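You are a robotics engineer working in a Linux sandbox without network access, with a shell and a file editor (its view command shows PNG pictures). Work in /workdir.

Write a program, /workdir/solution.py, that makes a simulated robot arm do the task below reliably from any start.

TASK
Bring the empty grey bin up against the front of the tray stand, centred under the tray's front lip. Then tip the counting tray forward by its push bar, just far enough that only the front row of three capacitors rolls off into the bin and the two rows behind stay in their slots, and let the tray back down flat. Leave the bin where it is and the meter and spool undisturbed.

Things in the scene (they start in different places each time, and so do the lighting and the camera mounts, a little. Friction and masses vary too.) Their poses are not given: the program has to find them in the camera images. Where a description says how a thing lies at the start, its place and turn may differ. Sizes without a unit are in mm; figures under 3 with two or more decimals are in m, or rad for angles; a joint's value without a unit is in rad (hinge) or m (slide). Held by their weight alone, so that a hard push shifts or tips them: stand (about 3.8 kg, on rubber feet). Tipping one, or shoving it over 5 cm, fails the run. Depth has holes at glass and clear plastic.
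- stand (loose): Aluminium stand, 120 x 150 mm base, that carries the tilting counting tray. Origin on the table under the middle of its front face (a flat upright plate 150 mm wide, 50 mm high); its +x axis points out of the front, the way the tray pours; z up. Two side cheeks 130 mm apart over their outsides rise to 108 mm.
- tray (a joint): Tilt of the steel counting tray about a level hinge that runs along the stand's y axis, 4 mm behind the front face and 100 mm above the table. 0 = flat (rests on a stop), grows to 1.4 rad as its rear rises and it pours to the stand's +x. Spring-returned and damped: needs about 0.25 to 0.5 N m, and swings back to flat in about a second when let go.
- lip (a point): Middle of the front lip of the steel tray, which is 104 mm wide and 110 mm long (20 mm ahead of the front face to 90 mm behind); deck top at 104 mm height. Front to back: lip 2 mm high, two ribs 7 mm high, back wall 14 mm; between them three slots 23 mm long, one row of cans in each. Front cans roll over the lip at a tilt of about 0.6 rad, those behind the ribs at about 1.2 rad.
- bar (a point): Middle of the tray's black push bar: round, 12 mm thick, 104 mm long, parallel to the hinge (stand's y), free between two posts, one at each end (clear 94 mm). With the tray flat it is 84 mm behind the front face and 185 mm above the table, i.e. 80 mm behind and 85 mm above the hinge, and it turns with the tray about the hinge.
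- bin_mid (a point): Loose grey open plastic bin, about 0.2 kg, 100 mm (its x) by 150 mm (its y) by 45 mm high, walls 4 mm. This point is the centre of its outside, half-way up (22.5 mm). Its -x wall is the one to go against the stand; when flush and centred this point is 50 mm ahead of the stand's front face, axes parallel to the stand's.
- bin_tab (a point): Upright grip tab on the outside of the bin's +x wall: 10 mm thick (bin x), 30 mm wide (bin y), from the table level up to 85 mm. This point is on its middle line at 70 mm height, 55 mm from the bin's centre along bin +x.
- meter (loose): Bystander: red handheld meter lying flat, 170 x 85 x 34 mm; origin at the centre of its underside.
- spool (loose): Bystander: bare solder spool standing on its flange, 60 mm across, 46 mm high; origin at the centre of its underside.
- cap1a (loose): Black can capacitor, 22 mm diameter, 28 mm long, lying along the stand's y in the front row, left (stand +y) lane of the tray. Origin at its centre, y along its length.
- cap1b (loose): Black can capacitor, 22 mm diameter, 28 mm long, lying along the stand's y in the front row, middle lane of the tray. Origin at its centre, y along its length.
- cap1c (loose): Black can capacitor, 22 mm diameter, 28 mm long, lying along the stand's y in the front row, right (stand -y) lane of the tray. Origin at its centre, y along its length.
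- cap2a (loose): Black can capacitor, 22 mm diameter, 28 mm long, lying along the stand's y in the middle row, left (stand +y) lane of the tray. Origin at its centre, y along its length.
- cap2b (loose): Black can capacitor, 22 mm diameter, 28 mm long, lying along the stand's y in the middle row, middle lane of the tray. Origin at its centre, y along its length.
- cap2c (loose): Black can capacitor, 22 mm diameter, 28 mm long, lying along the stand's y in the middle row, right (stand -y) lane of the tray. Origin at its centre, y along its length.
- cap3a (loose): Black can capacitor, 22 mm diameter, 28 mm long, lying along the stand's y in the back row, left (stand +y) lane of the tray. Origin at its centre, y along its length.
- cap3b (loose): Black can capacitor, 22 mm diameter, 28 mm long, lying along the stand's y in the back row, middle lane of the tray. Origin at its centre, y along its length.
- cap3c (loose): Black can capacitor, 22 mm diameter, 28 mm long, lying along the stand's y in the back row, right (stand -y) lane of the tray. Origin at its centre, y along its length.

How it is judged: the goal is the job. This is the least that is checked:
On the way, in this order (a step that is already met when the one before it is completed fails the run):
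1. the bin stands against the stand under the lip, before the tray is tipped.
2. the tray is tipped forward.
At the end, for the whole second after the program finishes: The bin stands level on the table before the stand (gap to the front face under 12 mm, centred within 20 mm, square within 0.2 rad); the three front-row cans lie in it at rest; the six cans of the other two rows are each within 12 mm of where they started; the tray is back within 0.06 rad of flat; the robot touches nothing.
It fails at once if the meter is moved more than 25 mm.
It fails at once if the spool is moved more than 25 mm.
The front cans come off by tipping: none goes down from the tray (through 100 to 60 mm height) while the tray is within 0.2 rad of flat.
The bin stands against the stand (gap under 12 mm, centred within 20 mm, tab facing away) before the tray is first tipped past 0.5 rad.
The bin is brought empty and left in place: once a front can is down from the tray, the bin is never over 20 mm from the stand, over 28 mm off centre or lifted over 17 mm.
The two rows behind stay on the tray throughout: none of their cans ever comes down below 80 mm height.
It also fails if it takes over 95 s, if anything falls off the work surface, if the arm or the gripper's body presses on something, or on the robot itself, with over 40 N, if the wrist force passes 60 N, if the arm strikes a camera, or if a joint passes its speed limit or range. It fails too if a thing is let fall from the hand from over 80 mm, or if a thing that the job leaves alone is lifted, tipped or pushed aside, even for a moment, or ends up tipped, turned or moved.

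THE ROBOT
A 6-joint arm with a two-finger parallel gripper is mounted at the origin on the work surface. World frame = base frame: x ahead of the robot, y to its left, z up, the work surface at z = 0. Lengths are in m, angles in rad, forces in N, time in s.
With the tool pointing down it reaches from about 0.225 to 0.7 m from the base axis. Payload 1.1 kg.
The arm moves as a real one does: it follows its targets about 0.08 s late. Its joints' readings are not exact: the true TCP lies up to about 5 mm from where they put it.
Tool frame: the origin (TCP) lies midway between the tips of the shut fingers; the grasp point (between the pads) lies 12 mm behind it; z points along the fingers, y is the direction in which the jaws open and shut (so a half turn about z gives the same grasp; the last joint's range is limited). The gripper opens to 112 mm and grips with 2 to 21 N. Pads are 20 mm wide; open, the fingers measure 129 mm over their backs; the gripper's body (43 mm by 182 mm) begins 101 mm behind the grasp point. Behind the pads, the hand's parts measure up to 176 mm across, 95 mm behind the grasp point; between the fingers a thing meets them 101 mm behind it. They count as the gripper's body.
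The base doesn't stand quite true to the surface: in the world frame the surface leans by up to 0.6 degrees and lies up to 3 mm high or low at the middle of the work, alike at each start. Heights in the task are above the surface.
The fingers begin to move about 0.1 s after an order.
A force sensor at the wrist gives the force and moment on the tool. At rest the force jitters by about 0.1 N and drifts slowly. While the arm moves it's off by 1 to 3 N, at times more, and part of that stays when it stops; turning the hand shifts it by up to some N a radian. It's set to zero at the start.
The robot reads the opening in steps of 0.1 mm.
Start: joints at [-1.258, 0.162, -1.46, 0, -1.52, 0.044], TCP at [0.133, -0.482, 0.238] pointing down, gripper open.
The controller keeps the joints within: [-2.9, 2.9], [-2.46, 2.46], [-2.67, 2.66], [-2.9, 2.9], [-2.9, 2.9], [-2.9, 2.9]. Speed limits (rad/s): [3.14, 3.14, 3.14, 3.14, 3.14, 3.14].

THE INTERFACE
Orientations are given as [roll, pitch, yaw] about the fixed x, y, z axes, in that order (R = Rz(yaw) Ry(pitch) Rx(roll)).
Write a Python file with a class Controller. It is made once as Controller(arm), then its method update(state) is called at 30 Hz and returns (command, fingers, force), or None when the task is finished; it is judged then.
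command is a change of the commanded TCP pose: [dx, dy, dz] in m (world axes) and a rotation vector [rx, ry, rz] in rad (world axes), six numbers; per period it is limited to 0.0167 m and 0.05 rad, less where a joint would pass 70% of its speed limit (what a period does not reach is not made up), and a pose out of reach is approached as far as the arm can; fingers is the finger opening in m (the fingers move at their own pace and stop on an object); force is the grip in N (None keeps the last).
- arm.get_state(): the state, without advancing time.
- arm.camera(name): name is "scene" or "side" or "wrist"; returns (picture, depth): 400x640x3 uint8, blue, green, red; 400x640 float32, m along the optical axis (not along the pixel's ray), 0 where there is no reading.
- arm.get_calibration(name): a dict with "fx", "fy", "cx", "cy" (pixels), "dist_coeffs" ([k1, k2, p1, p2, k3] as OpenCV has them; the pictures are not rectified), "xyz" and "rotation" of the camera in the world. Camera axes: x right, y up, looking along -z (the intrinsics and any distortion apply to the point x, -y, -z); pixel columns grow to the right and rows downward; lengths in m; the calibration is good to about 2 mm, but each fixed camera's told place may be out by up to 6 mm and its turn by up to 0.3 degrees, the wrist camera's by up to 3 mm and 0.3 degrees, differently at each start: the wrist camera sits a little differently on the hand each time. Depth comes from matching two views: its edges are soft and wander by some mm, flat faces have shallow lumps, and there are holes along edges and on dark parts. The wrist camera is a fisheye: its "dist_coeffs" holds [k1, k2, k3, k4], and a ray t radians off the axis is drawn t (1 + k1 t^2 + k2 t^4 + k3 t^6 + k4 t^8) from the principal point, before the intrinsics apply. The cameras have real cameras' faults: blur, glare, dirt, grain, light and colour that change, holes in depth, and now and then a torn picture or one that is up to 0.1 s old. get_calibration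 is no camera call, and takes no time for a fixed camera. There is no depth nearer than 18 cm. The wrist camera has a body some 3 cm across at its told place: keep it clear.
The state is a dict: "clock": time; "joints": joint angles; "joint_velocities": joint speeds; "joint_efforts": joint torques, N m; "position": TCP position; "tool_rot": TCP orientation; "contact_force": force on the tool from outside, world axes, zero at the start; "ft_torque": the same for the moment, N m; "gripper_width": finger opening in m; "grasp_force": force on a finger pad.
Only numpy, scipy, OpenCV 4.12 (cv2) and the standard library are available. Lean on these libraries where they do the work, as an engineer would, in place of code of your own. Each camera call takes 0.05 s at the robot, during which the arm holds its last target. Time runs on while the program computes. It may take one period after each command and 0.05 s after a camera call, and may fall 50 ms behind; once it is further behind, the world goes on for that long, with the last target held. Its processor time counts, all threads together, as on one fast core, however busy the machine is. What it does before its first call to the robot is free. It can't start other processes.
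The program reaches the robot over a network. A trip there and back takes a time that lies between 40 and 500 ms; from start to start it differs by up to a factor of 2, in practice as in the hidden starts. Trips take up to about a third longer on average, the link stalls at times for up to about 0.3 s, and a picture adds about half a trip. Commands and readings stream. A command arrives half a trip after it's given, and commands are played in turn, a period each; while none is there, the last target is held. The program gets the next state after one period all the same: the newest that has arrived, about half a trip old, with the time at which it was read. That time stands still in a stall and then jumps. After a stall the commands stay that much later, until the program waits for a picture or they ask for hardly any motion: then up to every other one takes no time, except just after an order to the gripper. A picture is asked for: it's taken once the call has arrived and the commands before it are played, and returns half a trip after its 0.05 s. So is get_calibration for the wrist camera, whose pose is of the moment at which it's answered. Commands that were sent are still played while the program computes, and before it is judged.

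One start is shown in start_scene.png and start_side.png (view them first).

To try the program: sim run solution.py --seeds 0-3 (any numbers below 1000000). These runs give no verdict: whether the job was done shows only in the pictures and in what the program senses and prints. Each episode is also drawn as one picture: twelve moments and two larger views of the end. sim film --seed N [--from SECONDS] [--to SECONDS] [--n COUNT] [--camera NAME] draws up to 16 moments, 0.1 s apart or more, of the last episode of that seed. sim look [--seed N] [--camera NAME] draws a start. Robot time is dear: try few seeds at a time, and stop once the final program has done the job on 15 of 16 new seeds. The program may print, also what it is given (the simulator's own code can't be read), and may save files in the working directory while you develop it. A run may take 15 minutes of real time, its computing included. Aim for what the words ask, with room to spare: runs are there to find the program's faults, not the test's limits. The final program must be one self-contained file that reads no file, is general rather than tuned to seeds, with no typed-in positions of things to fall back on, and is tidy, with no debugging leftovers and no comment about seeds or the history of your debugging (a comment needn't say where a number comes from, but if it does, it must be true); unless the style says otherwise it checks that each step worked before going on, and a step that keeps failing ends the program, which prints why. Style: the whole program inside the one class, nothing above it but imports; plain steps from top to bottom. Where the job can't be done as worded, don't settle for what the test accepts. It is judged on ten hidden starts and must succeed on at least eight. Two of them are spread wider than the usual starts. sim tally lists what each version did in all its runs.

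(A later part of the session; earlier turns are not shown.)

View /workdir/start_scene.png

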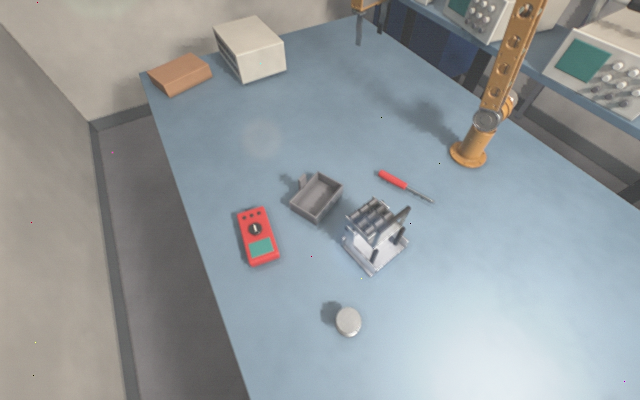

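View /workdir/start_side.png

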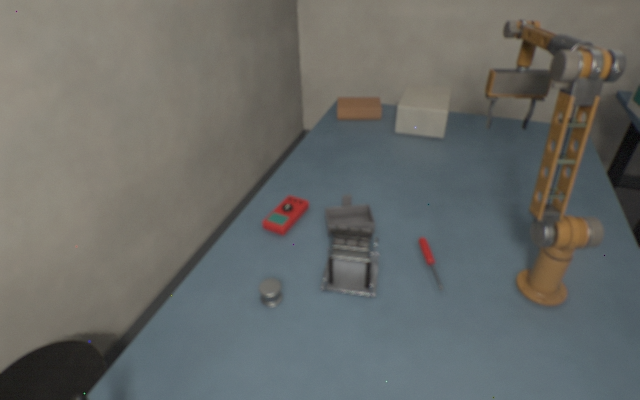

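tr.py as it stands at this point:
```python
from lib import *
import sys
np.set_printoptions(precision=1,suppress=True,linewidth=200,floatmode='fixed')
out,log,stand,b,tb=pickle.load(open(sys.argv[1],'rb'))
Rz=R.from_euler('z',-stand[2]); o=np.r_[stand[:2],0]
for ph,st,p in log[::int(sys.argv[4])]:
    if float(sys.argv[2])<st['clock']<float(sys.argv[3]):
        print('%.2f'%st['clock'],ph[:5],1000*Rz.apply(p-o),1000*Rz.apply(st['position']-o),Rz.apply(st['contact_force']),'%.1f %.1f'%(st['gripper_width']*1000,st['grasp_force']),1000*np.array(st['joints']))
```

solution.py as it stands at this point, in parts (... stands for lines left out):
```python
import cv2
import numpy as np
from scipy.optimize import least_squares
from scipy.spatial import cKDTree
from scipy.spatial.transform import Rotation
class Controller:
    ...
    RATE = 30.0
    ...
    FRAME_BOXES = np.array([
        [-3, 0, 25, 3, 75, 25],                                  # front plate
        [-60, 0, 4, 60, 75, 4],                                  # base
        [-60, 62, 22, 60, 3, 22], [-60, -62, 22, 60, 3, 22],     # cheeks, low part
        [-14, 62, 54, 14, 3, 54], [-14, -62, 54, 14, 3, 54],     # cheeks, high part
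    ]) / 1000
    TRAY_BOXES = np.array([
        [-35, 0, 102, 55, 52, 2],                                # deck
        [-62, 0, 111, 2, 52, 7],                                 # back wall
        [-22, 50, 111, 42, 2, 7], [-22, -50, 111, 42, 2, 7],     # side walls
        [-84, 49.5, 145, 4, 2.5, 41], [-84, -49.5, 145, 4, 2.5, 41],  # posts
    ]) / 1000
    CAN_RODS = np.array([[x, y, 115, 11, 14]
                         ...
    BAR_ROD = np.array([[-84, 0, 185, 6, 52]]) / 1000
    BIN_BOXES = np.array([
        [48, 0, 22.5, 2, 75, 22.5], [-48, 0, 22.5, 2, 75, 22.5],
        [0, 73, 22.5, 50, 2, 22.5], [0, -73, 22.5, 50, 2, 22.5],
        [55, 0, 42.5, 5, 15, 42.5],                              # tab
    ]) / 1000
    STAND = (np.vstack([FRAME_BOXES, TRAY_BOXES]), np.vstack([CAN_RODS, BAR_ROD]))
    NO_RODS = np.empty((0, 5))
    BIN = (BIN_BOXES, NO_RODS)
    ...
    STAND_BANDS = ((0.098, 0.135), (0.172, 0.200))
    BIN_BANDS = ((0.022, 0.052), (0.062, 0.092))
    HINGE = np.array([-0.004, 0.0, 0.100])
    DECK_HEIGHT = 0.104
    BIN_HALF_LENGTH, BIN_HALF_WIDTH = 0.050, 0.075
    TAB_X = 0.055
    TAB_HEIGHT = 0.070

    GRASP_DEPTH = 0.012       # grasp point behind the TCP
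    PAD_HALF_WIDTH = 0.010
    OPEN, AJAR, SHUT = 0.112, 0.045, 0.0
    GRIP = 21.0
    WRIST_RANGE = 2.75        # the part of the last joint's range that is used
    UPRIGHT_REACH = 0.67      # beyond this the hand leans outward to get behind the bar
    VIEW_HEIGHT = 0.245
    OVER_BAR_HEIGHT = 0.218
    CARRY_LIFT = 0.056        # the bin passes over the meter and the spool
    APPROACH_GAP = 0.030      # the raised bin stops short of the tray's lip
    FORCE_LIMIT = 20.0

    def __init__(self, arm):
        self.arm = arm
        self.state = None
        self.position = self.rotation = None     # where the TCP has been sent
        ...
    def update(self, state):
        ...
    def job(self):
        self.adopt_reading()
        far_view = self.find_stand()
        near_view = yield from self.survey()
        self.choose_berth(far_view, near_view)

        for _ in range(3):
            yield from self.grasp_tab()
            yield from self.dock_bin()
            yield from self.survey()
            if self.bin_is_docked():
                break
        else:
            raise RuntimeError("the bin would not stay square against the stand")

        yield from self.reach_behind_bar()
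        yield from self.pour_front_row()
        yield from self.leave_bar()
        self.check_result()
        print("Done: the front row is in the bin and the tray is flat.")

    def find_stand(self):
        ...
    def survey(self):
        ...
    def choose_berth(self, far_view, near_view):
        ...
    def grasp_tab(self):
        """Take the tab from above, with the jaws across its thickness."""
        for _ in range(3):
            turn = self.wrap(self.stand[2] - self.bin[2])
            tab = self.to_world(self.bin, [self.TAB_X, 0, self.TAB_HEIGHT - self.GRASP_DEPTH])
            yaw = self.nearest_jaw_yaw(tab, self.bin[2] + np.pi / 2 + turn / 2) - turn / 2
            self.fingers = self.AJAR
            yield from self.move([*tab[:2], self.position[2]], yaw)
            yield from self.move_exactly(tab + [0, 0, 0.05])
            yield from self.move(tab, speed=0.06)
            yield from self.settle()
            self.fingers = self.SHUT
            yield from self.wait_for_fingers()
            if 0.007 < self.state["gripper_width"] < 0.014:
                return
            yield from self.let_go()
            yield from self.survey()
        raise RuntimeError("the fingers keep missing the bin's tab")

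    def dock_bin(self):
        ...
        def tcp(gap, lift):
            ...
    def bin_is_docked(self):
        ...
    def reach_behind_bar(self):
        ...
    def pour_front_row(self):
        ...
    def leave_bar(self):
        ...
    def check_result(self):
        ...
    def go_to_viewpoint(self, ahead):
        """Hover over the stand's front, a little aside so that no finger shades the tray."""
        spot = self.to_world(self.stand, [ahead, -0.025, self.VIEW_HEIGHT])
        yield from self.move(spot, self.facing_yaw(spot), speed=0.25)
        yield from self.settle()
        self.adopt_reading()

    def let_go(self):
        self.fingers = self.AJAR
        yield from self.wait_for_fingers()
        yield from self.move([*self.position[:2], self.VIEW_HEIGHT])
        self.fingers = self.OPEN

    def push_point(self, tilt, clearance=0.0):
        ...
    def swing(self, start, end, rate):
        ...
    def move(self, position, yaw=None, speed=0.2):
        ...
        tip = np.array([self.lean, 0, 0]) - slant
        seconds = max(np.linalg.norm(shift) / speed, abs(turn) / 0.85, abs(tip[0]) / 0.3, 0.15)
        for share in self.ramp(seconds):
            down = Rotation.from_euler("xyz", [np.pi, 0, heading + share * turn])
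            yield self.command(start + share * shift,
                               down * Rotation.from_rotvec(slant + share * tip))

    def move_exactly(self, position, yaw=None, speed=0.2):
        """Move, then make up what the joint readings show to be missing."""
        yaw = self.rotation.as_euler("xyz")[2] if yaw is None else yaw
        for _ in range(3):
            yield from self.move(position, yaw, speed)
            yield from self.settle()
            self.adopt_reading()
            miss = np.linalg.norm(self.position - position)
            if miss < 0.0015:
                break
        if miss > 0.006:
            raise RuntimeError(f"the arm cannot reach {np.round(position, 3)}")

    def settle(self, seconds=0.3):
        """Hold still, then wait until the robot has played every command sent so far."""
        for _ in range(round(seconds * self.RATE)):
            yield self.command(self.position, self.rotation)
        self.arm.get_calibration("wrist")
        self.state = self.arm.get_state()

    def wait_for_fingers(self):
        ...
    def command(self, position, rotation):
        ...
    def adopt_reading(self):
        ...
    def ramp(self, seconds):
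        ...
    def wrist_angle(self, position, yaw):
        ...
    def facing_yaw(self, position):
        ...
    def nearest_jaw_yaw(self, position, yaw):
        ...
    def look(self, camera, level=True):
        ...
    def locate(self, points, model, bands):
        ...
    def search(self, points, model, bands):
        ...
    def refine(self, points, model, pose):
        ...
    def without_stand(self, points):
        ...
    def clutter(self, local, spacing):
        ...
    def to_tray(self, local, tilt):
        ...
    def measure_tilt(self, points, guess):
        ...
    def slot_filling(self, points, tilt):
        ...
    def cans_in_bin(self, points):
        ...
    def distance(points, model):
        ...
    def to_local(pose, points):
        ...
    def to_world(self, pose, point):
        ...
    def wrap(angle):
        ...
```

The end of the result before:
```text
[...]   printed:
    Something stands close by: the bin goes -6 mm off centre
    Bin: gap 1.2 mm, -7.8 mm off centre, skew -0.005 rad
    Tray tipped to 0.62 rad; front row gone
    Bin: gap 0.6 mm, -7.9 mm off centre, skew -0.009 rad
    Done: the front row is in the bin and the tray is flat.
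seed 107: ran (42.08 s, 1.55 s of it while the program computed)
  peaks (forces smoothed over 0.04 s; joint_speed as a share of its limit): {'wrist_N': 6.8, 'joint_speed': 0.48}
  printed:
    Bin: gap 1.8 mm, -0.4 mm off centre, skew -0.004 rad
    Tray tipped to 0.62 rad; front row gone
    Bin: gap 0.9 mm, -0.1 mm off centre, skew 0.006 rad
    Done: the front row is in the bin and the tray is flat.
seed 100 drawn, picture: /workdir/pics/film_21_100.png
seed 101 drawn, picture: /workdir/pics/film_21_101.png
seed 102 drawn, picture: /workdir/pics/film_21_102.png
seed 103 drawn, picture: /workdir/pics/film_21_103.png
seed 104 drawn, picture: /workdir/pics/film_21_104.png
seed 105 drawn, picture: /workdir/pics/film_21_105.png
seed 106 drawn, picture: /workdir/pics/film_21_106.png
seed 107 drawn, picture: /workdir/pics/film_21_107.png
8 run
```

```bash
cd /workdir; cat solution.py wrap.txt > dev.py; sim run dev.py --seeds 104 | tee o.txt; python3 tr.py $(grep -o 'data/r_[0-9]*.pkl' o.txt) 3 12.5 3
```

```text
seed 104: ran (42.53 s, 2.11 s of it while the program computed)
  peaks (forces smoothed over 0.04 s; joint_speed as a share of its limit): {'wrist_N': 6.63, 'joint_speed': 0.5}
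  printed:
      0.0 stand [ 0.6772  0.1126 -1.758 ] 0.69 0.85
      4.3 stand [ 0.6774  0.1079 -1.7622] 0.76 0.97
      4.3 bin [ 0.663  -0.0624 -1.832 ] 0.64 0.98
      4.3 stand [ 0.6771  0.1126 -1.7579] 0.64 0.85
     18.2   dock [10.   0.  61.7  7.9 -0.4 61.7] [-0.7 -0.5 -3. ] w 0.0099
     18.9   dock [10.   0.  61.7 13.1  0.6 61.7] [-1.3 -0.5 -2.7] w 0.0099
     19.4   dock [ 7.  -0.  61.7  4.3 -1.6 60.5] [-1.  -0.9 -2.5] w 0.0099
     19.8   dock [ 5.5 -0.  61.7  5.6 -0.4 61.3] [-0.3 -0.5 -2.7] w 0.0099
     20.3   dock [ 4.  -0.  61.7  2.8 -0.3 61.6] [-1.1 -0.4 -2.7] w 0.0099
     20.7   dock [ 2.5  0.  61.7  2.1 -0.1 61.6] [-0.9 -0.5 -2.8] w 0.0099
     21.2   dock [ 1.   0.  61.6  1.7  0.1 61.6] [-0.8 -0.3 -2.6] w 0.0099
     21.7   dock [-0.5  0.  61.6  1.1  0.2 62. ] [ 1.2 -0.7 -2.3] w 0.0099
     22.1   dock [-2.   0.  61.6  1.   0.3 61.8] [ 4.9 -0.6 -1.4] w 0.0099
     22.8   dock [ 1.   0.  58.6  1.1  1.  60.8] [ 4.4 -1.5 -1.3] w 0.0099
     27.0 stand [ 0.6779  0.108  -1.7611] 0.77 0.96
     27.0 bin [ 0.6693  0.0577 -1.7695] 0.58 0.95
    Bin: gap 1.1 mm, 1.0 mm off centre, skew -0.008 rad
     34.1 tilt 0.597 [0.   0.   0.   0.89 0.95 0.96 1.   1.   1.  ] cans 2.46 F [1.1 2.6 1.3]
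    Tray tipped to 0.60 rad; front row gone
     39.5 stand [ 0.6778  0.1107 -1.7549] 0.58 0.96
     39.5 tilt -0.012 [0. 0. 0. 1. 1. 1. 1. 1. 1.] cans 2.77 F [-0.3 -0.3  0.2]
     39.5 bin [ 0.6692  0.0612 -1.758 ] 0.58 1.00
     39.5 stand [ 0.6778  0.1093 -1.7559] 0.58 0.96
     39.5 tilt -0.011 [0. 0. 0. 1. 1. 1. 1. 1. 1.] cans 2.76 F [-0.3 -0.3  0.2]
     39.5 bin [ 0.6694  0.0608 -1.7558] 0.58 0.99
    Bin: gap -0.8 mm, 0.7 mm off centre, skew 0.000 rad
    Done: the front row is in the bin and the tray is flat.
    data/r_218323175.pkl max q6 2.18 max q3 -0.79 lean 0.25
seed 104 drawn, picture: /workdir/pics/film_22_104.png
1 run
3.01 surve [ 95.7 -84.3 243.3] [ 174.2 -133.7  245.2] [ 0.2  0.0 -0.7] 111.6 0.0 [  -28.7   207.7 -1391.2    -2.1 -1549.6  1606.5]
3.12 surve [ 73.4 -71.2 243.6] [ 143.8 -115.1  245.6] [ 0.7 -0.5  0.5] 111.6 0.0 [   21.7   265.6 -1320.3    -2.2 -1559.7  1675.6]
3.20 surve [ 53.5 -59.5 243.9] [ 121.7 -101.9  246.0] [-0.3  0.1  1.3] 111.6 0.0 [   55.8   310.8 -1263.2    -2.2 -1570.4  1725.0]
3.30 surve [ 36.2 -49.3 244.1] [ 97.1 -87.5 246.3] [-0.8 -0.3 -0.1] 111.6 0.0 [   91.5   364.7 -1192.7    -2.2 -1587.3  1776.8]
3.40 surve [ 21.7 -40.8 244.3] [ 74.5 -74.4 246.6] [ 0.6 -0.3 -0.2] 111.6 0.0 [  122.1   417.5 -1121.7    -2.2 -1605.9  1822.3]
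3.50 surve [ 10.2 -34.1 244.4] [ 54.2 -62.6 246.9] [-0.8 -0.6 -0.6] 111.6 0.0 [  148.0   467.9 -1051.7    -2.2 -1625.8  1861.4]
3.61 surve [  2.2 -29.3 244.5] [ 35.1 -51.5 247.1] [ 0.5  0.4 -0.3] 111.6 0.0 [  171.0   518.5  -979.7    -2.2 -1647.6  1896.9]
3.72 surve [ -2.3 -26.7 244.6] [ 19.3 -42.3 247.3] [-0.1  0.9 -0.1] 111.6 0.0 [  189.1   563.0  -914.7    -2.1 -1668.4  1925.3]
3.82 surve [ -3.2 -26.1 244.6] [  8.0 -35.7 247.4] [-0.1  0.2  0.2] 111.6 0.0 [  201.6   596.7  -864.4    -2.1 -1685.1  1945.2]
3.92 surve [ -3.2 -26.1 244.6] [  0.0 -31.1 247.5] [ 0.2 -0.0 -0.3] 111.6 0.0 [  210.2   621.6  -827.0    -2.1 -1697.9  1958.9]
4.01 surve [ -3.2 -26.1 244.6] [ -3.9 -28.5 247.6] [-0.1  0.0 -0.3] 111.6 0.0 [  214.1   635.4  -805.7    -2.1 -1705.4  1965.0]
4.12 grasp [ -3.3 -26.1 247.9] [ -4.2 -26.9 247.8] [ 0.6 -0.2 -0.2] 111.6 0.0 [  214.0   640.6  -797.3    -2.8 -1708.2  1966.3]
5.45 grasp [  0.1 -25.5 247.9] [ -1.5 -25.7 247.6] [ 0.2 -0.1 -0.1] 111.6 0.0 [  209.7   643.5  -793.3    -3.2 -1711.2  1964.8]
5.55 grasp [  7.4 -24.3 247.9] [ -1.5 -25.7 247.6] [ 0.5 -0.1  0.0] 111.6 0.0 [  209.7   643.6  -793.3    -3.2 -1711.2  1964.6]
5.64 grasp [ 17.9 -22.5 247.9] [ -0.8 -25.4 247.6] [ 0.1 -0.2  0.1] 110.1 0.0 [  208.5   643.5  -793.3    -3.2 -1711.2  1954.8]
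5.75 grasp [ 31.1 -20.2 247.9] [  3.2 -23.6 247.2] [-0.0 -0.0 -0.2] 98.1 0.0 [  201.9   643.0  -795.1    -3.1 -1708.8  1917.1]
5.85 grasp [ 46.6 -17.6 247.9] [ 10.8 -21.1 246.4] [-1.0  0.6 -0.1] 85.0 0.0 [  189.9   639.0  -803.0    -3.2 -1702.2  1852.3]
5.92 grasp [ 63.8 -14.7 247.9] [ 18.4 -19.9 246.3] [-0.7  0.3  0.4] 75.0 0.0 [  178.7   634.4  -810.2    -3.4 -1700.1  1793.4]
6.03 grasp [ 82.3 -11.6 247.9] [ 32.5 -17.5 246.3] [-0.6  0.7 -0.1] 60.5 0.0 [  157.3   626.3  -822.5    -3.5 -1695.3  1679.8]
6.15 grasp [101.6  -8.3 247.9] [ 51.0 -14.4 246.4] [ 0.5 -0.2  0.1] 47.3 0.0 [  129.2   617.4  -835.8    -3.5 -1690.4  1533.3]
6.23 grasp [121.1  -5.0 247.9] [ 65.8 -12.2 246.4] [-0.6 -0.9 -1.0] 45.4 0.0 [  106.7   611.8  -844.3    -3.5 -1688.0  1417.0]
6.35 grasp [140.3  -1.7 247.9] [ 88.0  -9.3 246.5] [ 0.3  1.1 -0.3] 45.1 0.0 [   72.9   605.6  -853.5    -3.5 -1687.2  1242.9]
6.45 grasp [158.8   1.4 247.9] [107.6  -6.3 246.5] [ 0.5 -0.6  0.0] 45.0 0.0 [   42.6   602.3  -858.3    -3.5 -1686.3  1087.6]
6.51 grasp [176.1   4.3 247.9] [119.1  -4.4 246.5] [-0.1 -1.0  0.0] 45.0 0.0 [   24.7   601.4  -859.6    -3.5 -1685.7   996.0]
6.65 grasp [191.6   7.0 247.9] [147.0  -0.1 246.5] [-0.3 -0.3  0.3] 45.0 0.0 [  -18.7   601.2  -859.8    -3.5 -1685.3   773.1]
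6.75 grasp [204.8   9.2 247.9] [166.5   2.1 246.7] [-1.7  0.0  0.3] 45.0 0.0 [  -49.1   601.6  -858.8    -3.0 -1686.4   624.5]
6.85 grasp [215.3  11.0 247.9] [185.7   4.9 247.5] [0.2 0.1 0.3] 45.0 0.0 [  -78.9   604.5  -852.7    -2.9 -1688.5   488.0]
6.94 grasp [222.5  12.2 247.9] [199.2   7.0 247.6] [-1.3  0.7  0.3] 45.0 0.0 [ -100.1   609.0  -845.6    -2.2 -1691.1   376.6]
7.04 grasp [226.0  12.8 247.9] [212.3   9.1 247.6] [-0.1 -1.1  0.3] 45.0 0.0 [ -120.3   614.5  -837.2    -2.1 -1694.0   273.0]
7.13 grasp [226.3  12.8 244.4] [221.7  10.6 247.6] [-0.5 -0.5 -0.2] 45.0 0.0 [ -134.8   619.2  -830.2    -2.0 -1696.5   198.0]
7.22 grasp [226.3  12.8 228.1] [228.0  11.6 247.6] [-0.7 -0.4  0.1] 45.0 0.0 [ -144.6   622.6  -825.0    -1.8 -1698.4   147.6]
7.33 grasp [226.3  12.8 202.9] [231.9  12.4 247.6] [-0.7 -0.5 -0.1] 45.0 0.0 [ -150.6   624.9  -821.5    -1.7 -1699.2   117.2]
7.45 grasp [226.3  12.8 173.6] [231.2  14.6 246.1] [-1.0 -0.2  1.8] 45.0 0.0 [ -150.0   624.4  -825.7    -1.0 -1688.8   113.8]
7.55 grasp [226.3  12.8 145.2] [230.6  15.2 230.3] [-0.7 -0.3  0.8] 45.0 0.0 [ -149.3   622.1  -865.4    -0.7 -1652.4   113.8]
7.65 grasp [226.3  12.8 122.4] [230.3  15.2 205.4] [-1.1 -0.3  0.9] 45.0 0.0 [ -148.9   619.5  -926.3    -0.6 -1596.0   113.8]
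7.75 grasp [226.3  12.8 110.1] [230.2  15.0 176.7] [-0.9 -0.0 -0.6] 45.0 0.0 [ -148.7   619.6  -991.4    -0.4 -1530.9   113.8]
7.83 grasp [226.3  12.8 109.2] [230.1  14.9 156.8] [-1.9 -0.6 -0.2] 45.0 0.0 [ -148.6   621.6 -1034.0    -0.5 -1484.5   113.8]
7.94 grasp [226.3  12.8 109.2] [230.1  14.5 128.0] [-1.0 -0.5 -0.6] 45.0 0.0 [ -148.6   631.2 -1085.5    -0.4 -1424.5   113.8]
8.05 grasp [226.3  12.8 109.2] [230.2  14.0 112.0] [-0.8 -0.4 -0.7] 45.0 0.0 [ -148.7   638.8 -1110.9    -0.3 -1393.2   113.8]
8.32 grasp [227.9  13.9 109.4] [228.6  14.5 109.4] [-1.1 -0.6  0.1] 45.0 0.0 [ -146.5   639.6 -1115.8    -0.1 -1385.2   116.0]
8.42 grasp [226.3  12.8 109.2] [228.2  14.2 109.1] [-0.8 -0.5 -0.2] 45.0 0.0 [ -145.9   639.6 -1116.5    -0.1 -1385.0   116.3]
8.53 grasp [226.3  12.8 109.2] [227.9  14.0 108.8] [-0.5 -0.4  0.2] 45.0 0.0 [ -145.5   639.5 -1117.2    -0.1 -1384.8   116.7]
8.63 grasp [226.3  12.8 109.2] [226.7  12.9 107.4] [-0.9 -0.3  0.2] 45.0 0.0 [ -143.5   639.4 -1120.8     0.0 -1383.9   118.3]
8.73 grasp [226.3  12.8 109.2] [224.6  11.9 106.7] [-0.8 -0.5  0.0] 45.0 0.0 [ -140.4   638.4 -1123.7     0.3 -1383.5   119.4]
9.00 grasp [224.7  12.6 108.7] [222.6  12.1 108.1] [-1.0 -0.5  0.2] 45.0 0.0 [ -137.4   636.2 -1123.9     0.4 -1383.3   119.6]
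9.09 grasp [226.3  12.8 109.2] [223.6  12.1 108.3] [-0.8 -0.1  0.1] 45.0 0.0 [ -139.1   635.8 -1123.9     0.4 -1383.3   119.6]
9.21 grasp [226.3  12.8 109.2] [225.1  12.2 108.6] [-0.8 -0.1  0.6] 45.0 0.0 [ -141.3   635.5 -1123.9     0.4 -1383.3   119.6]
9.31 grasp [226.3  12.8 109.2] [227.2  12.2 108.9] [-1.3 -0.4  0.4] 45.0 0.0 [ -144.5   635.0 -1123.9     0.5 -1383.3   119.6]
9.39 grasp [231.8  12.2 108.8] [230.2  12.3 109.0] [-1.0 -0.4 -0.0] 45.0 0.0 [ -149.0   634.8 -1123.9     0.4 -1383.3   119.1]
9.68 grasp [231.4  12.2 105.8] [230.8  12.1 109.0] [-1.1 -0.3 -0.1] 45.0 0.0 [ -149.6   634.8 -1123.9    -0.3 -1383.8   119.0]
9.78 grasp [230.8  12.3 100.1] [230.1  12.3 109.3] [-0.9 -0.4 -0.1] 45.0 0.0 [ -148.6   634.8 -1123.3    -0.3 -1383.8   118.8]
9.89 grasp [230.0  12.4  92.6] [229.7  12.9 109.3] [-0.6 -0.1 -0.2] 45.0 0.0 [ -147.9   634.9 -1123.1    -0.3 -1382.3   118.8]
9.99 grasp [229.0  12.5  84.1] [229.4  15.0 109.0] [-0.7 -0.5  0.4] 45.0 0.0 [ -147.6   634.7 -1124.1    -0.3 -1374.6   118.8]
10.08 grasp [228.1  12.6  75.6] [229.2  15.3 104.9] [-0.4 -0.4  0.8] 45.0 0.0 [ -147.3   636.3 -1131.2    -0.3 -1363.9   119.5]
10.19 grasp [227.2  12.7  68.1] [228.8  14.6  95.1] [-1.3 -0.2 -0.2] 45.0 0.0 [ -146.8   642.6 -1144.5    -0.3 -1347.1   121.1]
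10.29 grasp [226.6  12.8  62.4] [228.4  14.0  85.0] [-0.7 -0.1  1.0] 45.0 0.0 [ -146.1   649.8 -1156.9    -0.3 -1330.2   122.6]
10.38 grasp [226.3  12.8  59.4] [227.1  13.5  77.5] [-1.1  0.2  0.2] 45.0 0.0 [ -144.1   655.5 -1165.7    -0.3 -1318.1   123.7]
10.48 grasp [226.3  12.8  59.2] [225.7  13.7  69.8] [-1.0 -0.2  0.5] 45.0 0.0 [ -142.0   661.6 -1174.6    -0.3 -1302.9   125.0]
10.59 grasp [226.3  12.8  59.2] [224.7  13.5  63.2] [-1.1 -0.3 -0.5] 45.0 0.0 [ -140.5   666.8 -1181.9    -0.3 -1291.2   126.0]
10.68 grasp [226.3  12.8  59.2] [224.3  13.5  60.4] [-1.1 -0.5 -0.1] 45.0 0.0 [ -139.8   669.1 -1185.0    -0.3 -1286.1   126.5]
10.99 grasp [226.3  12.8  59.2] [224.3  13.7  60.1] [-0.9 -0.3  0.1] 45.0 0.0 [ -139.8   669.4 -1185.3    -0.3 -1285.0   126.6]
11.08 grasp [226.3  12.8  59.2] [224.4  13.7  60.1] [-1.1 -0.5 -0.1] 45.0 0.0 [ -139.9   669.4 -1185.3    -0.3 -1285.0   126.6]
11.19 grasp [226.3  12.8  59.2] [224.3  13.7  60.1] [-0.9 -0.6 -0.2] 45.0 0.0 [ -139.9   669.4 -1185.3    -0.3 -1285.0   126.6]
11.28 grasp [226.3  12.8  59.2] [224.3  13.7  60.1] [-0.9 -0.4  0.2] 40.5 0.0 [ -139.9   669.4 -1185.3    -0.2 -1285.0   126.6]
11.38 grasp [226.3  12.8  59.2] [224.3  13.7  60.1] [-1.0 -0.5  0.1] 28.3 0.0 [ -139.9   669.3 -1185.3    -0.1 -1285.0   126.6]
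11.68 grasp [226.3  12.8  59.2] [223.7  13.7  60.1] [-1.1 -0.3  0.1] 9.9 21.0 [ -139.0   669.4 -1185.3    -0.2 -1285.0   126.7]
11.97 dock_ [226.3  12.8  60.6] [223.7  13.7  60.1] [-0.8 -0.5 -0.0] 9.9 21.0 [ -139.0   669.3 -1185.3    -0.2 -1285.0   126.7]
12.07 dock_ [226.3  12.8  67.2] [223.7  13.7  60.1] [-1.0 -0.4  0.2] 9.9 21.0 [ -139.0   669.4 -1185.3    -0.1 -1285.0   126.7]
12.18 dock_ [226.3  12.8  77.4] [223.7  13.7  60.1] [-1.2 -0.5  0.2] 9.9 21.0 [ -139.1   669.4 -1185.3    -0.1 -1285.0   126.7]
12.27 dock_ [226.3  12.8  89.2] [223.7  13.7  60.1] [-1.0 -0.3 -0.5] 9.9 21.0 [ -139.1   669.4 -1185.2    -0.1 -1285.1   126.7]
12.38 dock_ [226.3  12.8 100.7] [223.9   9.7  62.7] [-0.6 -0.6 -3.3] 9.9 21.0 [ -139.3   667.9 -1181.4     0.5 -1303.5   127.2]
12.47 dock_ [226.3  12.8 109.9] [224.1   9.7  72.4] [-0.7 -0.4 -3.2] 9.9 21.0 [ -139.7   661.0 -1169.2     0.5 -1323.1   125.6]
```

```bash
cd /workdir; python3 - <<'E'
s=open('solution.py').read()
def rep(a,b):
    global s
    assert s.count(a)==1,a
    s=s.replace(a,b)
i=s.index("    def move_exactly"); j=s.index("    def settle")
s=s[:i]+'''    def move_exactly(self, position, yaw=None, speed=0.2):
        """Move and let the arm creep in; make up only an error that outlasts the wait."""
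        yaw = self.rotation.as_euler("xyz")[2] if yaw is None else yaw
        for _ in range(2):
            yield from self.move(position, yaw, speed)
            for _ in range(4):
                yield from self.settle()
                miss = np.linalg.norm(self.state["position"] - self.position)
                if miss < 0.0018:
                    return
            self.adopt_reading()
        if miss > 0.007:
            raise RuntimeError(f"the arm cannot reach {np.round(position, 3)}")

'''+s[j:]
rep("""        self.choose_berth(far_view, near_view)

""","""        self.choose_berth(far_view, near_view)
        yield from self.settle()
        self.adopt_reading()      # after standing this long, the arm is on its target

""")
rep("""self.VIEW_HEIGHT])
        yield from self.move(spot, self.facing_yaw(spot), speed=0.25)
        yield from self.settle()
        self.adopt_reading()
""","""self.VIEW_HEIGHT])
        spot[:2] *= min(1.0, self.UPRIGHT_REACH / np.linalg.norm(spot[:2]))
        yield from self.move(spot, self.facing_yaw(spot), speed=0.25)
        yield from self.settle(0.5)
""")
rep("self.move([*self.position[:2], self.VIEW_HEIGHT])","self.move([*self.position[:2], self.OVER_BIN_HEIGHT], speed=0.12)")
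rep("self.move([*tab[:2], self.position[2]], yaw)","self.move([*tab[:2], self.OVER_BIN_HEIGHT], yaw)")
rep("self.move_exactly(tab + [0, 0, 0.05])","self.move_exactly(tab + [0, 0, 0.05], speed=0.1)")
rep("""    OVER_BAR_HEIGHT = 0.218
""","""    OVER_BAR_HEIGHT = 0.218
    OVER_BIN_HEIGHT = 0.165
""")
rep("# beyond this the hand leans outward to get behind the bar","# farthest that the raised hand is sent without leaning outward")
open('solution.py','w').write(s)
E
cat solution.py wrap.txt > dev.py; sim run dev.py --seeds 104,33 | tee o.txt;  for f in $(grep -o 'data/r_[0-9]*.pkl' o.txt); do python3 tr.py $f 6.5 19 9 | cut -c1-85; done
```

```text
seed 104: ran (37.74 s, 1.76 s of it while the program computed)
  peaks (forces smoothed over 0.04 s; joint_speed as a share of its limit): {'wrist_N': 6.71, 'joint_speed': 0.51}
  printed:
      0.0 stand [ 0.6772  0.1126 -1.758 ] 0.69 0.85
      4.5 stand [ 0.6776  0.1087 -1.7662] 0.75 0.98
      4.5 bin [ 0.6633 -0.0614 -1.8315] 0.65 0.97
      4.5 stand [ 0.677   0.1127 -1.7525] 0.65 0.86
     16.9   dock [ 4.   0.  61.7  2.9  0.4 61.7] [-0.8 -0.4 -2.7] w 0.0099
     17.4   dock [ 2.5  0.  61.7  3.7  1.  61.7] [-1.  -0.4 -2.9] w 0.0099
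     17.8   dock [ 1.   0.  61.7  2.1  0.9 61.9] [ 0.1 -0.9 -2.6] w 0.0099
     18.3   dock [-0.5  0.  61.7  1.9  1.  62. ] [ 2.6 -0.8 -1.8] w 0.0099
     18.9   dock [ 1.9  0.  58.7  1.9  1.8 60.8] [ 4.2 -1.6 -1.4] w 0.0099
     23.4 stand [ 0.6779  0.1082 -1.7617] 0.73 0.96
     23.4 bin [ 0.6697  0.0577 -1.7673] 0.55 0.95
    Bin: gap 1.2 mm, 1.5 mm off centre, skew -0.006 rad
     29.9 tilt 0.596 [0.   0.   0.   1.   0.98 0.92 1.   1.   1.  ] cans 2.54 F [1.1 2.5 2. ]
    Tray tipped to 0.60 rad; front row gone
     35.6 stand [ 0.6777  0.108  -1.7634] 0.55 0.96
     35.6 tilt -0.010 [0. 0. 0. 1. 1. 1. 1. 1. 1.] cans 2.37 F [ 0.1 -0.1  0. ]
     35.6 bin [ 0.6701  0.0583 -1.7613] 0.55 0.99
    Bin: gap 0.2 mm, 2.0 mm off centre, skew 0.002 rad
    Done: the front row is in the bin and the tray is flat.
    data/r_218398440.pkl max q6 2.18 max q3 -0.79 lean 0.25
seed 33: ran (37.42 s, 1.78 s of it while the program computed)
  peaks (forces smoothed over 0.04 s; joint_speed as a share of its limit): {'wrist_N': 6.8, 'joint_speed': 0.5}
  printed:
      0.0 stand [ 0.6147  0.1979 -1.6954] 0.68 0.86
      4.6 stand [ 0.6174  0.193  -1.6995] 0.76 0.98
      4.6 bin [ 0.5809  0.0089 -1.6701] 0.63 0.99
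      4.6 stand [ 0.6147  0.198  -1.6963] 0.63 0.88
    Something stands close by: the bin goes -12 mm off centre
     16.8   dock [  4.  -12.   61.    2.5 -12.   61. ] [ 0.8 -0.2 -2.3] w 0.0099
     17.2   dock [  2.5 -12.   61.    2.6 -11.5  61. ] [ 0.7 -0.2 -2.6] w 0.0099
     17.6   dock [  1.  -12.   61.    1.8 -11.3  61. ] [ 1.1 -0.4 -2.3] w 0.0099
     18.1   dock [ -0.5 -12.   61.   -0.8 -11.6  61. ] [ 0.8 -0.2 -2.2] w 0.0099
     18.5   dock [ -2.  -12.   61.   -1.6 -11.5  60.9] [ 1.1 -0.1 -2. ] w 0.0099
     18.9   dock [ -3.5 -12.   61.   -2.3 -11.2  61.1] [ 2.2 -0.  -2.1] w 0.0099
     19.3   dock [ -5.  -12.   60.9  -2.5 -11.2  61. ] [ 4.8 -0.1 -1.6] w 0.0099
     19.9   dock [ -2.5 -12.   58.   -2.5 -10.6  59.9] [ 5.7 -1.  -1.2] w 0.0099
     24.2 stand [ 0.6177  0.1933 -1.6953] 0.75 0.97
     24.2 bin [ 0.6007  0.144  -1.6994] 0.48 0.86
    Bin: gap 1.1 mm, -10.8 mm off centre, skew -0.004 rad
     30.4 tilt 0.636 [0.   0.   0.   0.88 0.89 0.9  1.   1.   1.  ] cans 2.50 F [ 0.3  2.6 -0.8]
    Tray tipped to 0.64 rad; front row gone
     35.4 stand [ 0.6176  0.1918 -1.6972] 0.48 0.96
     35.4 tilt -0.010 [0. 0. 0. 1. 1. 1. 1. 1. 1.] cans 2.59 F [0.4 0.  0.2]
     35.4 bin [ 0.6009  0.144  -1.6815] 0.48 0.89
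    Bin: gap -0.4 mm, -10.6 mm off centre, skew 0.016 rad
    Done: the front row is in the bin and the tray is flat.
    data/r_218397658.pkl max q6 2.23 max q3 -0.86 lean 0.13
seed 33 drawn, picture: /workdir/pics/film_24_33.png
seed 104 drawn, picture: /workdir/pics/film_24_104.png
2 run
6.63 grasp [ 46.9 -17.1 229.6] [  8.7 -21.5 241.7] [ 0.5 -0.2  0.5] 85.0 0.0 [  191.3
6.92 grasp [101.1  -7.4 209.8] [ 48.0 -14.9 227.5] [-0.1  0.8  0.2] 47.7 0.0 [  132.2
7.16 grasp [157.5   2.6 189.2] [ 90.6  -8.4 212.4] [-0.8  0.1 -0.7] 45.1 0.0 [   66.9
7.53 grasp [202.8  10.7 172.7] [151.5   2.5 191.5] [-0.4  0.1  0.4] 45.0 0.0 [  -29.1
7.81 grasp [223.7  14.5 165.1] [199.6  10.5 177.7] [-1.7 -0.0 -0.1] 45.0 0.0 [ -104.1
8.11 grasp [223.9  14.5 139.6] [226.2  14.9 168.0] [-0.3 -0.8  0.0] 45.0 0.0 [ -145.1
8.42 grasp [223.9  14.5 109.2] [225.8  15.5 147.0] [-0.8 -0.5 -0.4] 45.0 0.0 [ -145.2
8.73 grasp [223.9  14.5 109.2] [223.7  14.3 109.0] [-0.8 -0.5 -0.5] 45.0 0.0 [ -142.2
9.22 grasp [223.9  14.5  94.5] [223.4  15.2 108.5] [-0.8 -0.1  0.5] 45.0 0.0 [ -141.8
9.49 grasp [223.9  14.5  68.8] [223.4  15.5  95.7] [-0.8 -0.2  0.2] 45.0 0.0 [ -141.8
9.80 grasp [223.9  14.5  59.2] [223.4  14.9  68.2] [-1.2 -0.4  0.3] 45.0 0.0 [ -141.8
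10.30 grasp [223.9  14.5  59.2] [223.4  15.1  59.1] [-0.8 -0.3  0.2] 45.0 0.0 [ -141.
10.60 grasp [223.9  14.5  59.2] [223.4  15.0  59.0] [-1.0 -0.3  0.1] 39.6 0.0 [ -141.
11.26 dock_ [223.9  14.5  60.5] [223.1  15.0  59.1] [-1.2 -0.4  0.1] 9.9 21.0 [ -141.
11.56 dock_ [223.9  14.5  87.2] [223.1  15.0  59.1] [-1.0 -0.3 -0.9] 9.9 21.0 [ -141.
11.86 dock_ [223.9  14.5 113.9] [223.5  15.1  84.7] [-1.2 -0.1 -3.2] 9.9 21.0 [ -141.
12.17 dock_ [212.3  12.5 115.2] [223.5  14.7 114.7] [-1.0 -0.6 -2.8] 9.9 21.0 [ -141.
12.47 dock_ [177.0   6.6 115.1] [212.1  14.7 117.0] [-0.3 -0.4 -1.9] 9.9 21.0 [ -124.
12.77 dock_ [143.1   0.9 114.9] [175.2   7.2 115.4] [-1.1 -0.7 -2.7] 9.9 21.0 [  -67.
13.05 dock_ [134.4  -0.6 114.9] [139.4   1.0 115.0] [-1.8 -0.3 -2.6] 9.9 21.0 [  -12.
13.52 dock_ [134.1  -0.6 114.3] [133.9  -0.0 114.9] [-0.9 -0.5 -3.1] 9.9 21.0 [   -3.
13.81 dock_ [131.3  -0.6 106.9] [135.1   0.3 114.4] [-1.1 -0.5 -2.7] 9.9 21.0 [   -5.
14.10 dock_ [126.5  -0.6  94.0] [132.9   0.9 109.5] [-1.0 -0.5 -2.1] 9.9 21.0 [   -2.
14.40 dock_ [121.0  -0.6  79.5] [126.1   0.1  94.2] [-1.1 -0.2 -2.9] 9.9 21.0 [    8.
14.72 dock_ [116.5  -0.6  67.5] [120.1  -0.0  78.5] [-0.9 -1.0 -2.8] 9.9 21.0 [   17.
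15.03 dock_ [114.4  -0.6  61.8] [115.8  -0.0  66.8] [-0.9 -0.7 -2.8] 9.9 21.0 [   23.
15.32 dock_ [114.4  -0.6  61.8] [113.5  -0.1  61.8] [-0.8 -0.5 -2.6] 9.9 21.0 [   27.
15.82 dock_ [111.4  -0.6  61.8] [113.0  -0.1  61.8] [-0.8 -0.3 -2.6] 9.9 21.0 [   27.
16.29 dock_ [109.7  -0.6  61.7] [111.6  -0.8  60.8] [-0.6 -0.7 -2.6] 9.9 21.0 [   30.
16.98 dock_ [107.8  -0.6  61.7] [107.4  -0.1  61.7] [-0.6 -0.2 -2.7] 9.9 21.0 [   36.
17.45 dock_ [105.9  -0.5  61.7] [108.0   0.4  61.7] [-1.1 -0.5 -2.9] 9.9 21.0 [   35.
17.90 dock_ [104.0  -0.5  61.7] [106.4   0.4  61.9] [ 0.2 -0.7 -2.5] 9.9 21.0 [   38.
18.39 dock_ [106.3  -0.5  58.7] [106.3   0.4  62.0] [ 3.4 -0.9 -1.8] 9.9 21.0 [   39.
18.70 dock_ [106.3  -0.5  58.7] [106.2   1.2  60.8] [ 4.4 -1.5 -1.5] 9.9 21.0 [   38.
6.63 grasp [ 77.4 -22.7 221.3] [ 24.4 -24.0 238.2] [-0.9  0.2 -0.2] 63.8 0.0 [  318.5
7.00 grasp [134.6 -18.9 201.6] [ 67.0 -21.8 223.7] [0.0 0.3 0.3] 45.1 0.0 [  252.6   
7.31 grasp [188.7 -15.3 183.0] [128.2 -18.5 203.7] [ 0.2  0.0 -0.1] 45.0 0.0 [  153.3
7.61 grasp [227.9 -12.7 169.5] [185.2 -14.7 184.8] [ 1.5 -0.1  0.1] 45.0 0.0 [   55.7
7.90 grasp [241.0 -11.9 164.4] [226.2 -12.3 171.5] [ 1.3  0.0 -0.1] 45.0 0.0 [  -15.5
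8.20 grasp [241.0 -11.9 129.5] [243.6 -10.9 167.0] [ 1.2 -0.1 -0.0] 45.0 0.0 [  -46.1
8.51 grasp [241.0 -11.9 108.8] [241.9 -11.5 135.4] [-0.2 -0.3 -0.4] 45.0 0.0 [  -43.6
8.94 grasp [241.0 -11.9 107.9] [240.7 -11.7 108.5] [ 1.1 -0.3 -0.1] 45.0 0.0 [  -41.7
9.25 grasp [241.0 -11.9  88.3] [240.6 -10.8 107.2] [ 0.8 -0.4  0.2] 45.0 0.0 [  -41.5
9.55 grasp [241.0 -11.9  64.0] [240.6 -11.5  84.2] [ 0.9 -0.5 -0.1] 45.0 0.0 [  -41.5
9.85 grasp [241.0 -11.9  58.8] [240.6 -11.8  61.4] [ 1.0 -0.4 -0.1] 45.0 0.0 [  -41.5
10.28 grasp [241.0 -11.9  58.8] [240.6 -11.6  58.7] [ 0.4 -0.1  0.0] 45.0 0.0 [  -41.
10.58 grasp [241.0 -11.9  58.8] [240.6 -11.5  58.7] [ 0.7 -0.1 -0.2] 27.2 0.0 [  -41.
11.18 dock_ [241.0 -11.9  64.1] [240.1 -11.6  58.7] [ 0.7 -0.0 -0.2] 9.9 21.0 [  -40.
11.47 dock_ [241.0 -11.9  96.6] [240.7 -16.1  63.2] [ 0.6  0.1 -3.0] 9.9 21.0 [  -41.
11.78 dock_ [240.8 -11.9 114.8] [241.1 -11.3 102.0] [ 1.0  0.4 -2.1] 9.9 21.0 [  -42.
12.08 dock_ [220.8 -12.0 114.7] [241.2 -12.1 114.9] [ 0.7 -0.7 -2.5] 9.9 21.0 [  -42.
12.38 dock_ [183.0 -12.3 114.5] [220.5 -11.7 116.4] [ 1.4  0.2 -1.6] 9.9 21.0 [   -6.
12.68 dock_ [147.4 -12.6 114.2] [182.6 -11.9 115.1] [ 1.0  0.0 -2.8] 9.9 21.0 [   57.
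12.94 dock_ [133.9 -12.7 114.2] [147.4 -12.8 114.3] [-0.4  0.1 -2.5] 9.9 21.0 [  116.
13.28 dock_ [133.8 -12.7 114.1] [133.4 -12.4 114.1] [ 0.9 -0.0 -2.4] 9.9 21.0 [  139.
13.78 dock_ [131.7 -12.7 108.4] [133.5 -12.3 113.9] [ 1.0 -0.2 -2.5] 9.9 21.0 [  139.
14.07 dock_ [127.2 -12.7  96.4] [132.1 -10.2 109.0] [ 0.8 -0.2 -2.2] 9.9 21.0 [  140.
14.38 dock_ [121.7 -12.6  81.9] [126.6 -11.8  94.9] [ 0.5  0.3 -2.0] 9.9 21.0 [  150.
14.69 dock_ [116.9 -12.6  69.0] [119.6 -12.5  79.7] [ 0.6  0.4 -2.4] 9.9 21.0 [  162.
14.99 dock_ [114.1 -12.6  61.6] [114.7 -12.6  67.4] [ 1.1  0.1 -2.1] 9.9 21.0 [  170.
15.29 dock_ [113.9 -12.6  61.0] [113.6 -12.3  61.2] [ 0.6 -0.4 -2.0] 9.9 21.0 [  171.
15.72 dock_ [110.9 -12.6  61.0] [113.5 -12.3  61.0] [ 0.8 -0.2 -2.2] 9.9 21.0 [  171.
16.17 dock_ [109.4 -12.6  61.0] [111.5 -13.3  59.9] [ 0.9 -0.4 -2.3] 9.9 21.0 [  175.
16.60 dock_ [107.9 -12.6  61.0] [107.2 -12.9  60.9] [ 0.6 -0.2 -2.3] 9.9 21.0 [  182.
17.10 dock_ [106.2 -12.6  61.0] [106.6 -12.4  61.0] [ 0.5 -0.3 -2.2] 9.9 21.0 [  182.
17.66 dock_ [104.3 -12.6  61.0] [105.6 -11.9  61.0] [ 0.9 -0.5 -2.4] 9.9 21.0 [  184.
18.13 dock_ [102.4 -12.6  61.0] [102.5 -12.4  61.0] [ 1.0 -0.3 -2.5] 9.9 21.0 [  189.
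18.55 dock_ [100.5 -12.6  61.0] [102.3 -12.0  61.0] [ 1.0 -0.2 -2.1] 9.9 21.0 [  189.
18.98 dock_ [ 98.9 -12.6  60.9] [101.5 -11.8  61.2] [ 2.1 -0.2 -2.1] 9.9 21.0 [  191.
```

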